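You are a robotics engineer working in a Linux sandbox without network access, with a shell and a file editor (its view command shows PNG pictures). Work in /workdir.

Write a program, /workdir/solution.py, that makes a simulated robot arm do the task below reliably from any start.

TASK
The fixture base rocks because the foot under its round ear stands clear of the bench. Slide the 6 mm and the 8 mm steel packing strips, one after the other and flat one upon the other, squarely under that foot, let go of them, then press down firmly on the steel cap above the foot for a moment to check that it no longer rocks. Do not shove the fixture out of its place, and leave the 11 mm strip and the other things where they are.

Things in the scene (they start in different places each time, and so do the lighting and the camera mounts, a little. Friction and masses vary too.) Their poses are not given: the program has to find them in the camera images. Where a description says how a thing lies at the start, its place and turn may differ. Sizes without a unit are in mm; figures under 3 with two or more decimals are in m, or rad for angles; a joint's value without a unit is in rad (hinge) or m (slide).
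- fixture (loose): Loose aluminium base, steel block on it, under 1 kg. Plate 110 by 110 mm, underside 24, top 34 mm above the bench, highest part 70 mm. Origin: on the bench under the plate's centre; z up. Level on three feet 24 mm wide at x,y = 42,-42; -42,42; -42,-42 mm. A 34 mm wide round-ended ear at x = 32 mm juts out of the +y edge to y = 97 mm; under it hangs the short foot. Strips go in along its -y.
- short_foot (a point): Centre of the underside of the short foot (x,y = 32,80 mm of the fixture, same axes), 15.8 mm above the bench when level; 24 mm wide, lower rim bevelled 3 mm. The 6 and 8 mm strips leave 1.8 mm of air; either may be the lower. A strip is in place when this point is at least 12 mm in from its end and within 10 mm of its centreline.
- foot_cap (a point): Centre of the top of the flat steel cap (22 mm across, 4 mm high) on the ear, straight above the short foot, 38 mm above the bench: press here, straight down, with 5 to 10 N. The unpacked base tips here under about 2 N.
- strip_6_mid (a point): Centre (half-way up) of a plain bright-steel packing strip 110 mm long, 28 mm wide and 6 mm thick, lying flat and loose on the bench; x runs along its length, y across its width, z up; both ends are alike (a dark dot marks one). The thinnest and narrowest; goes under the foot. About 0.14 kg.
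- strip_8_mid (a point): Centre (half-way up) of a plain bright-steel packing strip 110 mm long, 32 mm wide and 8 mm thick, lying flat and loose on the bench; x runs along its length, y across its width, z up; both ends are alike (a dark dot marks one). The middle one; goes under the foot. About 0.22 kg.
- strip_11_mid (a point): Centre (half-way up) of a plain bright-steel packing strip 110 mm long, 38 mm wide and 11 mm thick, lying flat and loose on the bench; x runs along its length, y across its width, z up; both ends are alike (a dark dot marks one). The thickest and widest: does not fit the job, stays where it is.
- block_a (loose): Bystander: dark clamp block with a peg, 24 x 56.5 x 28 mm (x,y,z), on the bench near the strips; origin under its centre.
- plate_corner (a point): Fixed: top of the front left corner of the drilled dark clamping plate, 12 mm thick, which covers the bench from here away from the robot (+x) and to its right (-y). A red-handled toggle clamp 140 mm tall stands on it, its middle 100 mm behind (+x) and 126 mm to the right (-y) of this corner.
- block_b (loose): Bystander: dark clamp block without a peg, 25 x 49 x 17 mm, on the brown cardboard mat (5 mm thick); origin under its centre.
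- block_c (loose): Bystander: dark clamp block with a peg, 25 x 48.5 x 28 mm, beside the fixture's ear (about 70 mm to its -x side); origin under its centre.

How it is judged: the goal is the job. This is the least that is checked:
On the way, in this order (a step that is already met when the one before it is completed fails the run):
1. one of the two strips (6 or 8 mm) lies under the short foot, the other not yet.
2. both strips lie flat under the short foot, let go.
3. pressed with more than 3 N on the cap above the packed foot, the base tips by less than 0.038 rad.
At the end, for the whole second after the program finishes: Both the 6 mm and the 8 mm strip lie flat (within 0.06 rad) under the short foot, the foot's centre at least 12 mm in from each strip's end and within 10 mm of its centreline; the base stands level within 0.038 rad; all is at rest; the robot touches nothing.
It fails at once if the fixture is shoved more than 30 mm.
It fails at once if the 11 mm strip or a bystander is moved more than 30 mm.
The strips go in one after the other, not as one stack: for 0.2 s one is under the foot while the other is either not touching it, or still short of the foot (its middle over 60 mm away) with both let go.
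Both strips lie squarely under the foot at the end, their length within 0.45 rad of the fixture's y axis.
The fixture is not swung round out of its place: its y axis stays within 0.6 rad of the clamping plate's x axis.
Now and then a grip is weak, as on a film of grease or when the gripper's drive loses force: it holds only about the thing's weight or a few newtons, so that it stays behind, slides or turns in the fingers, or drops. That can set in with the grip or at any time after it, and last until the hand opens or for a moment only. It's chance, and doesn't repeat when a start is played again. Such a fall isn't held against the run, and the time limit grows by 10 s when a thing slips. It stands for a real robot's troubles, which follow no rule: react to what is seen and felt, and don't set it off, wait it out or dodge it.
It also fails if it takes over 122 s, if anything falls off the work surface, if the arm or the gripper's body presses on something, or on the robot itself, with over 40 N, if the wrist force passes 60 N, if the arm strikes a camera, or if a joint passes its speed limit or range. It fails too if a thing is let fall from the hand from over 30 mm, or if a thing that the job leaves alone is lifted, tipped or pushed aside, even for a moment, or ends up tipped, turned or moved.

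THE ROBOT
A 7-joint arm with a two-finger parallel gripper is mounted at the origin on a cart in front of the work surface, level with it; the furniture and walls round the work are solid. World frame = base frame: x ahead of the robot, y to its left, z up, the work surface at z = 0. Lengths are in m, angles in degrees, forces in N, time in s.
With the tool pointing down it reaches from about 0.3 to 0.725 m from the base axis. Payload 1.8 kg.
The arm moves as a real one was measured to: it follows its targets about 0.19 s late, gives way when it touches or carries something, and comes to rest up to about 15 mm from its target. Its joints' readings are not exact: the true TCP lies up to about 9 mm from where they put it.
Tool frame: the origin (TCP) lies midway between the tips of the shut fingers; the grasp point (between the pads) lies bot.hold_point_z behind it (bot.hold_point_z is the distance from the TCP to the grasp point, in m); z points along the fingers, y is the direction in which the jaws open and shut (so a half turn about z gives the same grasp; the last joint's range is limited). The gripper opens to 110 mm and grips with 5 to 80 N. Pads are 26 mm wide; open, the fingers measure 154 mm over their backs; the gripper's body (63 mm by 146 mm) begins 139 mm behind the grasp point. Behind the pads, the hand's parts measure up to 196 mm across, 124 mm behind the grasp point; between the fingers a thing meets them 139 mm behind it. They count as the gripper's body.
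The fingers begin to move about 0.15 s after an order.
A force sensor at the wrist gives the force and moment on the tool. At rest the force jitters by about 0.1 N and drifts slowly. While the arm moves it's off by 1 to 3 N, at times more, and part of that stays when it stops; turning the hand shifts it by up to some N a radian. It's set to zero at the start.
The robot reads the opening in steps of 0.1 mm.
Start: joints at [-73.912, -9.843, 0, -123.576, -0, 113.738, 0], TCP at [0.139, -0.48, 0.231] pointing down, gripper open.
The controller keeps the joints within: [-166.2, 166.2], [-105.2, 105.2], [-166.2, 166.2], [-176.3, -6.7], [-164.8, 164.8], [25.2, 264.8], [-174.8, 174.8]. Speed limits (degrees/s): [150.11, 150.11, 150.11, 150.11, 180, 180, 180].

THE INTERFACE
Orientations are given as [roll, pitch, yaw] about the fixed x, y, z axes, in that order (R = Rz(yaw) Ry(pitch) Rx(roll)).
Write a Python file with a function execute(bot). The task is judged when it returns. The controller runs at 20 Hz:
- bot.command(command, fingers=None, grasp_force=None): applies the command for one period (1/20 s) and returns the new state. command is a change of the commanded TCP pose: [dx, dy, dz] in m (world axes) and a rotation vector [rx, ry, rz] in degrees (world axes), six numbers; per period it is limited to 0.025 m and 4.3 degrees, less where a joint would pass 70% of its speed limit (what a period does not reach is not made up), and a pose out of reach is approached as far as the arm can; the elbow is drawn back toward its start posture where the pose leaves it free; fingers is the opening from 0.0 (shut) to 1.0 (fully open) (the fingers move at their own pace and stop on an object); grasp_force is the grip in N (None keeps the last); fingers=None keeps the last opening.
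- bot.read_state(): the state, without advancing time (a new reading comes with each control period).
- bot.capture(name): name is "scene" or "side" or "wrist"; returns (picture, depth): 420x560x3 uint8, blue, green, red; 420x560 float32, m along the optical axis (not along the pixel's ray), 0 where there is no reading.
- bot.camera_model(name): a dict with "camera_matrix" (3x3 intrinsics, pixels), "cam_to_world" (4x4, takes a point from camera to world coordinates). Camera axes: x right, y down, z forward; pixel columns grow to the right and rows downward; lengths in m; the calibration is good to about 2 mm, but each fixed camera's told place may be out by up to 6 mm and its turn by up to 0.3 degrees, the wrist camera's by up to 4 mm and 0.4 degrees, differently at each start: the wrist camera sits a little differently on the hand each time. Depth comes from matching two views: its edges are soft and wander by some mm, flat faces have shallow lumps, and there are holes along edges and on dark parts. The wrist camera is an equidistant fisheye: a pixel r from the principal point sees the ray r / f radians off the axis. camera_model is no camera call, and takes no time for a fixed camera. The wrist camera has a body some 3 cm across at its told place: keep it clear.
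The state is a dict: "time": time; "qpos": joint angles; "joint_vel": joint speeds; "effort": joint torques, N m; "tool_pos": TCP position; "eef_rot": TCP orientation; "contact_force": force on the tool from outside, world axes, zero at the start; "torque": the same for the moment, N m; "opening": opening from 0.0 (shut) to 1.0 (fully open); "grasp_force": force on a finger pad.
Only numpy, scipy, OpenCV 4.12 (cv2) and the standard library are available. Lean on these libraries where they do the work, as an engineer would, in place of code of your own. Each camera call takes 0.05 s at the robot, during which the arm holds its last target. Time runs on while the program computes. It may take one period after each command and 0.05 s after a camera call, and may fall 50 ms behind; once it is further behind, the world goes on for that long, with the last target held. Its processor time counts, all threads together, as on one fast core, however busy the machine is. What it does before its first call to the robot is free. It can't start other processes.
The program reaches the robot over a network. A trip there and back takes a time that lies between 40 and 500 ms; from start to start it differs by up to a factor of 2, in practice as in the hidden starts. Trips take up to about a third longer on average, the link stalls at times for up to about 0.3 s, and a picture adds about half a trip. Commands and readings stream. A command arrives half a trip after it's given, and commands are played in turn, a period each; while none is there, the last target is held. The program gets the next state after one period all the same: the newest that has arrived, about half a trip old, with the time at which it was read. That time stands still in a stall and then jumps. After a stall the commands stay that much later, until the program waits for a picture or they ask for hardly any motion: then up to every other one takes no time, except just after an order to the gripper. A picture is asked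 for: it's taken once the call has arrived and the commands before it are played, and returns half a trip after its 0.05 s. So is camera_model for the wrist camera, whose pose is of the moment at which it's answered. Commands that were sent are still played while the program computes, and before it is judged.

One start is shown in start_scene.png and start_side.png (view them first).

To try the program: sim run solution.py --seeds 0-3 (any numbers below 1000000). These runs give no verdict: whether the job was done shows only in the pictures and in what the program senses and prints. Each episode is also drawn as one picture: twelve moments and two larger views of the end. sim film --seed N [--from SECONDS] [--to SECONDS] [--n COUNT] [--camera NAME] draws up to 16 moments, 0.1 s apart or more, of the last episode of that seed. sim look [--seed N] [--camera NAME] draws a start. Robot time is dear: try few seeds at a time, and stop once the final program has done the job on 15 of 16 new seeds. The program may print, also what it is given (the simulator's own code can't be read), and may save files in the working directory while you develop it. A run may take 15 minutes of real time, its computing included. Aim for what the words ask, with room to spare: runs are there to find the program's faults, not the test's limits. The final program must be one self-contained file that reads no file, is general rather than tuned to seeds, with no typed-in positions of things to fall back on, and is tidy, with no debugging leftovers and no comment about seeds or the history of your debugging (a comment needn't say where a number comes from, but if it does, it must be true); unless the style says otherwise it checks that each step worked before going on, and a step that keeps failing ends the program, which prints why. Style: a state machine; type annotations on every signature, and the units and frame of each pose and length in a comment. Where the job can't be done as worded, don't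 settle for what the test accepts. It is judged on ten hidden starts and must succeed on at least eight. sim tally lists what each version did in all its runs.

```bash
cd /workdir; ls -la; sim --help; nproc; python3 -c "import sys; print(sys.version)"
```

View /workdir/start_scene.png

View /workdir/start_side.png

```text
total 692
drwxr-xr-x  3 agent agent   4096 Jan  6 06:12 .
drwxr-xr-x 23 root  root    4096 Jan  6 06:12 ..
drwxr-xr-x  2 agent agent   4096 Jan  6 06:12 pics
-rw-r--r--  1 agent agent 347794 Jan  1  1970 start_scene.png
-rw-r--r--  1 agent agent 344231 Jan  1  1970 start_side.png
usage: sim [-h] {run,look,film,tally} ...

positional arguments:
  {run,look,film,tally}

options:
  -h, --help            show this help message and exit
4
3.13.15 (main, Aug  5 2026, 12:25:43) [GCC 15.3.0]
```

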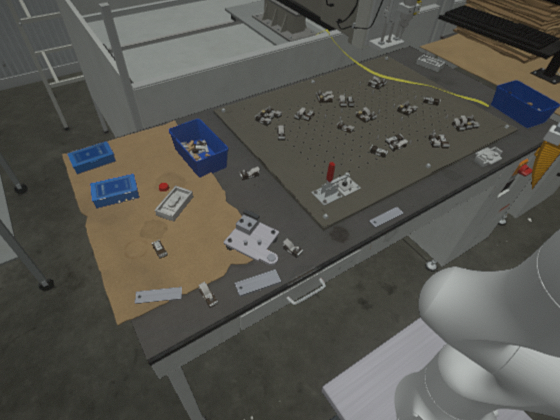

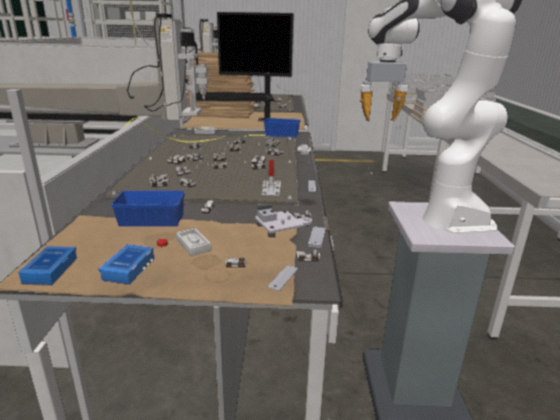

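```bash
cd /workdir; for c in run look film tally; do sim $c --help; done; ls pics; python3 -c "import matplotlib" ; pip list 2>/dev/null
```

```bash
cd /workdir; for s in 1 2 3 4; do sim look --seed $s; done; ls pics
```

```text
usage: sim run [-h] [--seeds SEEDS] [--film] program

positional arguments:
  program

options:
  -h, --help     show this help message and exit
  --seeds SEEDS
  --film
usage: sim look [-h] [--seed SEED] [--camera CAMERA]

options:
  -h, --help       show this help message and exit
  --seed SEED
  --camera CAMERA
usage: sim film [-h] [--seed SEED] [--from START] [--to STOP] [--n N]
                [--camera CAMERA]

options:
  -h, --help       show this help message and exit
  --seed SEED
  --from START
  --to STOP
  --n N
  --camera CAMERA
usage: sim tally [-h] [program]

positional arguments:
  program

options:
  -h, --help  show this help message and exit
Traceback (most recent call last):
  File "<string>", line 1, in <module>
    import matplotlib
ModuleNotFoundError: No module named 'matplotlib'
```

```text
picture: /workdir/pics/look_1.png
picture: /workdir/pics/look_2.png
picture: /workdir/pics/look_3.png
picture: /workdir/pics/look_4.png
look_1.png
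look_2.png
look_3.png
look_4.png
```

View /workdir/pics/look_1.png

View /workdir/pics/look_2.png

View /workdir/pics/look_3.png

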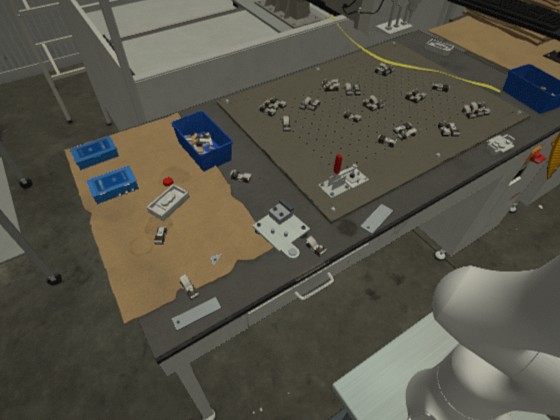

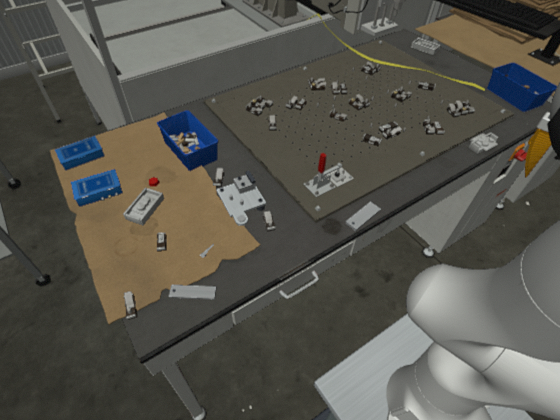

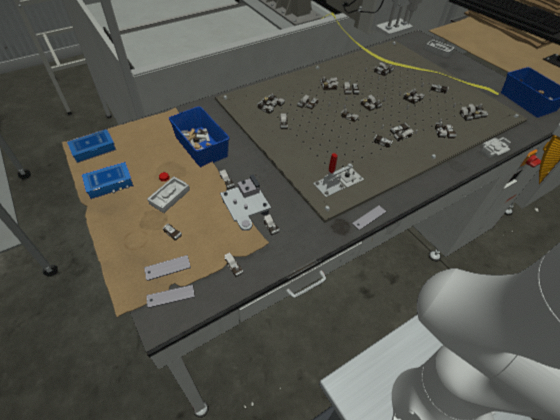

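```bash
cd /workdir; mkdir -p d; cat > p1.py <<'E'
import numpy as np, pickle, time
def execute(bot):
    s=bot.read_state(); print(s, bot.hold_point_z)
    out={}
    for n in ['scene','side','wrist']:
        p,d=bot.capture(n); m=bot.camera_model(n); out[n]=(p,d,m); print(n,m,bot.read_state()['time'])
    out['s']=s
    pickle.dump(out,open('d/p1_%d.pkl'%int(time.time()*1000),'wb'))
E
sim run p1.py --seeds 1; ls d
```

```text
seed 1: ran (2.74 s)
  peaks (forces smoothed over 0.04 s; joint_speed as a share of its limit): {'wrist_N': 0.11, 'joint_speed': 0.0}
  printed:
    {'time': 0.0, 'qpos': array([-7.39114077e+01, -9.90150553e+00,  3.64837367e-02, -1.23529321e+02,
            6.43045215e-05,  1.13752511e+02, -1.15196325e-04]), 'joint_vel': array([-0.0482617 , -0.01047139,  0.0850257 ,  0.01009185,  0.040474  ,
            0.01853525,  0.0393974 ]), 'effort': array([ -0.08867082, -26.69200384,  -0.25575319,  24.89370604,
             0.75695459,   2.57697192,  -0.04508686]), 'tool_pos': array([ 0.13900969, -0.48087619,  0.23205077]), 'eef_rot': array([ 1.79993785e+02, -1.24693541e-01, -7.38753644e+01]), 'contact_force': array([0., 0., 0.]), 'torque': array([ 0.00216775, -0.00495972,  0.00146738]), 'grasp_force': 0.0, 'opening': 0.9999999999999999} 0.0189
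    scene {'camera_matrix': array([[373.63663109,   0.        , 269.24469838],
           [  0.        , 373.63663109, 210.14060898],
           [  0.        ,   0.        ,   1.        ]]), 'cam_to_world': array([[-0.5356913 , -0.641236  ,  0.54940988,  0.02779674],
           [-0.84439996,  0.41052778, -0.34417386,  0.38707982],
           [-0.00485135, -0.64829263, -0.76137581,  0.81463103],
           [ 0.        ,  0.        ,  0.        ,  1.        ]])} 0.275
    side {'camera_matrix': array([[414.46712711,   0.        , 276.14582262],
           [  0.        , 414.46712711, 202.16747447],
           [  0.        ,   0.        ,   1.        ]]), 'cam_to_world': array([[-9.99965833e-01,  8.26572320e-03,  1.03992978e-04,
             5.47618729e-01],
           [ 3.29008805e-03,  4.09504236e-01, -9.12302283e-01,
             1.24311867e+00],
           [-7.58342371e-03, -9.12270770e-01, -4.09517440e-01,
             6.00836529e-01],
           [ 0.00000000e+00,  0.00000000e+00,  0.00000000e+00,
             1.00000000e+00]])} 0.6417
    wrist {'camera_matrix': array([[325.1922621 ,   0.        , 273.87159855],
           [  0.        , 325.1922621 , 204.55353673],
           [  0.        ,   0.        ,   1.        ]]), 'cam_to_world': array([[-0.96048478, -0.27183976, -0.05976734,  0.15397498],
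           [-0.27833026,  0.93720739,  0.21017746, -0.55169273],
           [-0.0011202 ,  0.21850731, -0.97583467,  0.45430319],
           [ 0.        ,  0.        ,  0.        ,  1.        ]])} 1.3167
1 run
p1_1799216088395.pkl
```

```bash
cd /workdir; cat > u.py <<'E'
import numpy as np, cv2, pickle, glob
def cloud(d,m,fish):
    K=np.array(m['camera_matrix']);T=np.array(m['cam_to_world'])
    v,u=np.mgrid[:d.shape[0],:d.shape[1]]
    x=(u-K[0,2])/K[0,0];y=(v-K[1,2])/K[1,1]
    if fish:
        r=np.hypot(x,y)+1e-9;s=np.tan(r)/r;x=x*s;y=y*s
    P=np.stack([x*d,y*d,d],-1)
    return P@T[:3,:3].T+T[:3,3]
def proj(P,m,fish):
    K=np.array(m['camera_matrix']);T=np.array(m['cam_to_world'])
    c=(P-T[:3,3])@T[:3,:3]
    x=c[...,0]/c[...,2];y=c[...,1]/c[...,2]
    if fish:
        r=np.hypot(x,y)+1e-9;s=np.arctan(r)/r;x=x*s;y=y*s
    return np.stack([x*K[0,0]+K[0,2],y*K[1,1]+K[1,2]],-1)
def ortho(img,m,fish,z=0,x0=.25,x1=.85,y0=-.25,y1=.55,res=.001,interp=cv2.INTER_LINEAR):
    xs=np.arange(x1,x0,-res);ys=np.arange(y1,y0,-res)
    X,Y=np.meshgrid(xs,ys,indexing='ij')
    uv=proj(np.stack([X,Y,X*0+z],-1),m,fish).astype(np.float32)
    return cv2.remap(img,uv[...,0],uv[...,1],interp)
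def hcol(z,valid,lo=-.005,hi=.02):
    c=cv2.applyColorMap(np.clip((z-lo)/(hi-lo)*255,0,255).astype(np.uint8),cv2.COLORMAP_TURBO);c[~valid]=0;return c
E
python3 - <<'E'
from u import *
o=pickle.load(open(glob.glob('d/p1*')[0],'rb'))
rows=[]
for n in ['scene','side']:
    p,d,m=o[n];P=cloud(d,m,False)
    rows.append(np.hstack([ortho(p,m,False),ortho(hcol(P[...,2],d>0),m,False)]))
cv2.imwrite('a.png',np.vstack(rows));cv2.imwrite('b.png',o['wrist'][0])
E
```

View /workdir/a.png

View /workdir/b.png

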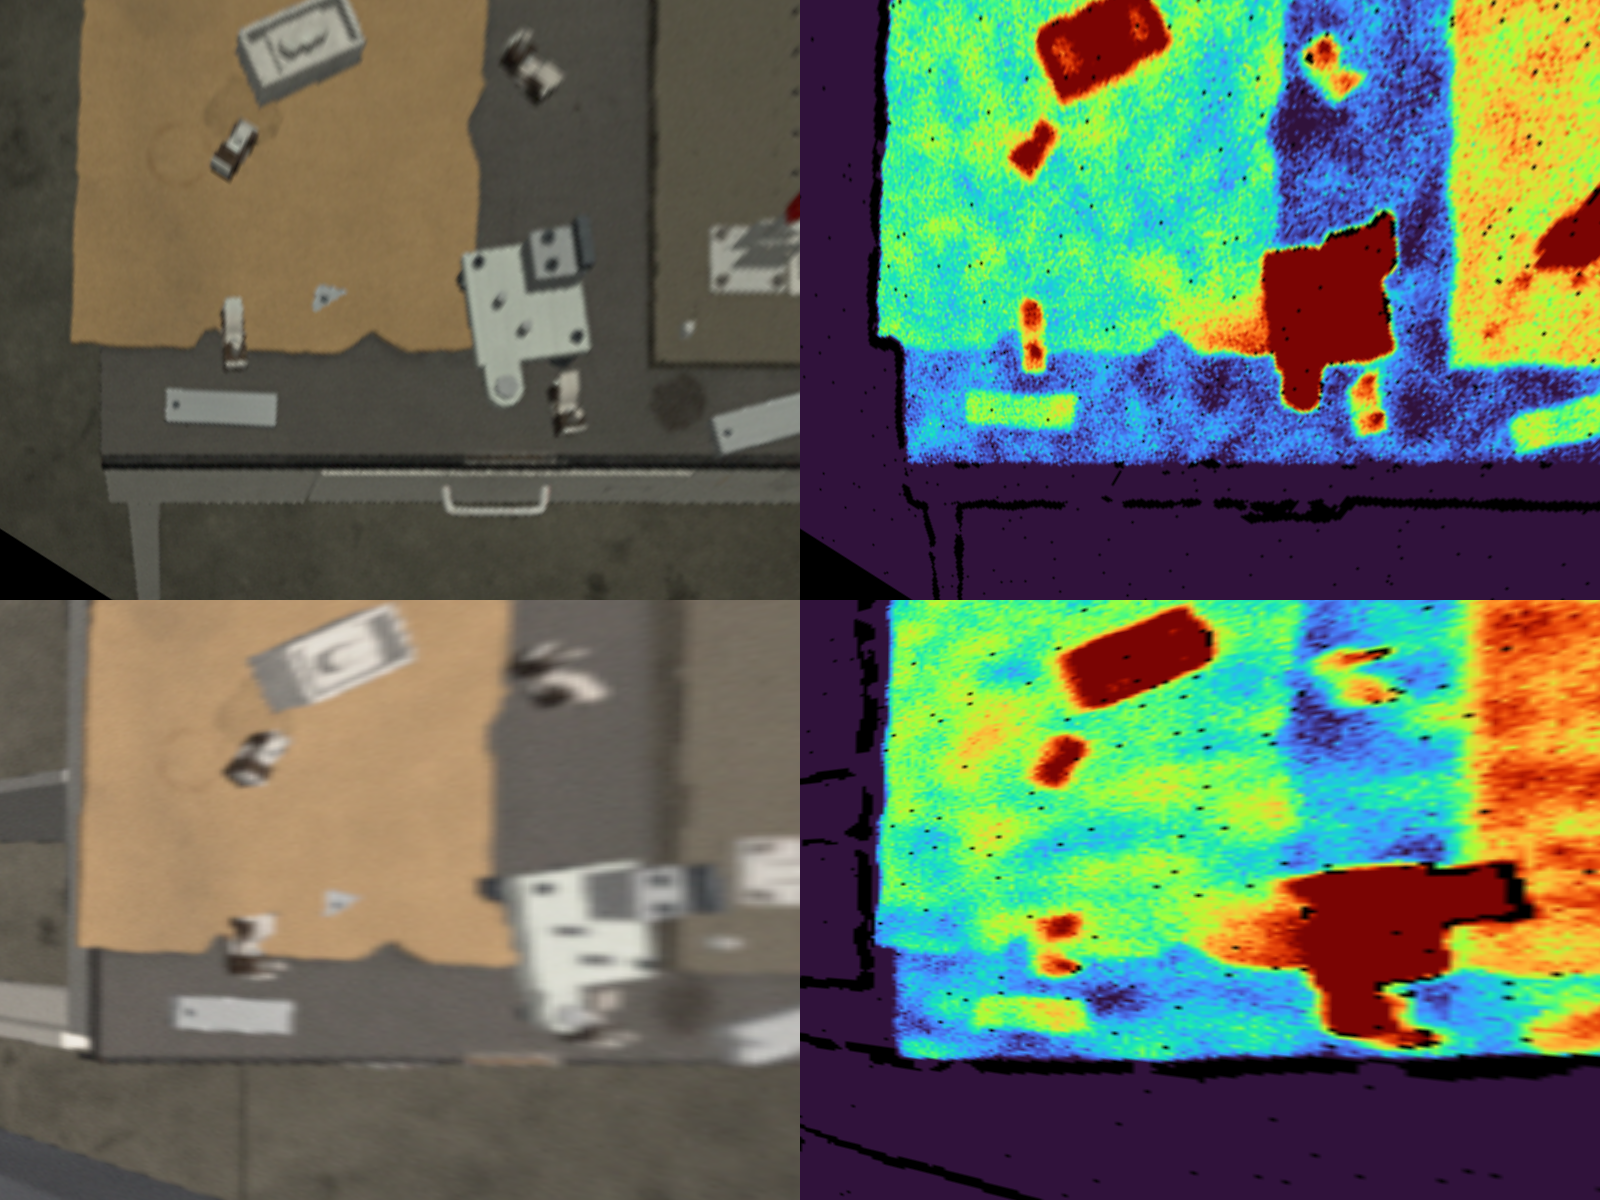

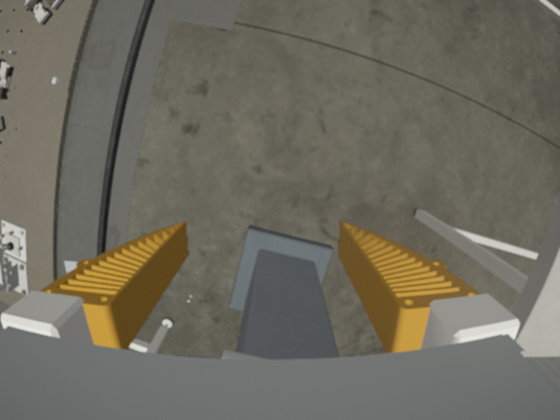

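```bash
cd /workdir; time (for s in $(seq 5 36); do echo $s; done | xargs -P4 -I{} sim look --seed {} >/dev/null); python3 - <<'E'
import cv2,numpy as np
for k in range(3):
    ims=[]
    for s in range(1+12*k,13+12*k):
        im=cv2.imread(f'pics/look_{s}.png')[160:360,90:430];im=cv2.resize(im,None,fx=1.8,fy=1.8,interpolation=cv2.INTER_CUBIC)
        cv2.putText(im,str(s),(5,25),0,.8,(0,255,255),2);ims.append(im)
    cv2.imwrite(f'm{k}.png',np.vstack([np.hstack(ims[i:i+3]) for i in range(0,12,3)]))
E
```

View /workdir/m0.png

View /workdir/m1.png

View /workdir/m2.png

```text

real	0m49.380s
user	0m1.413s
sys	0m0.335s
```

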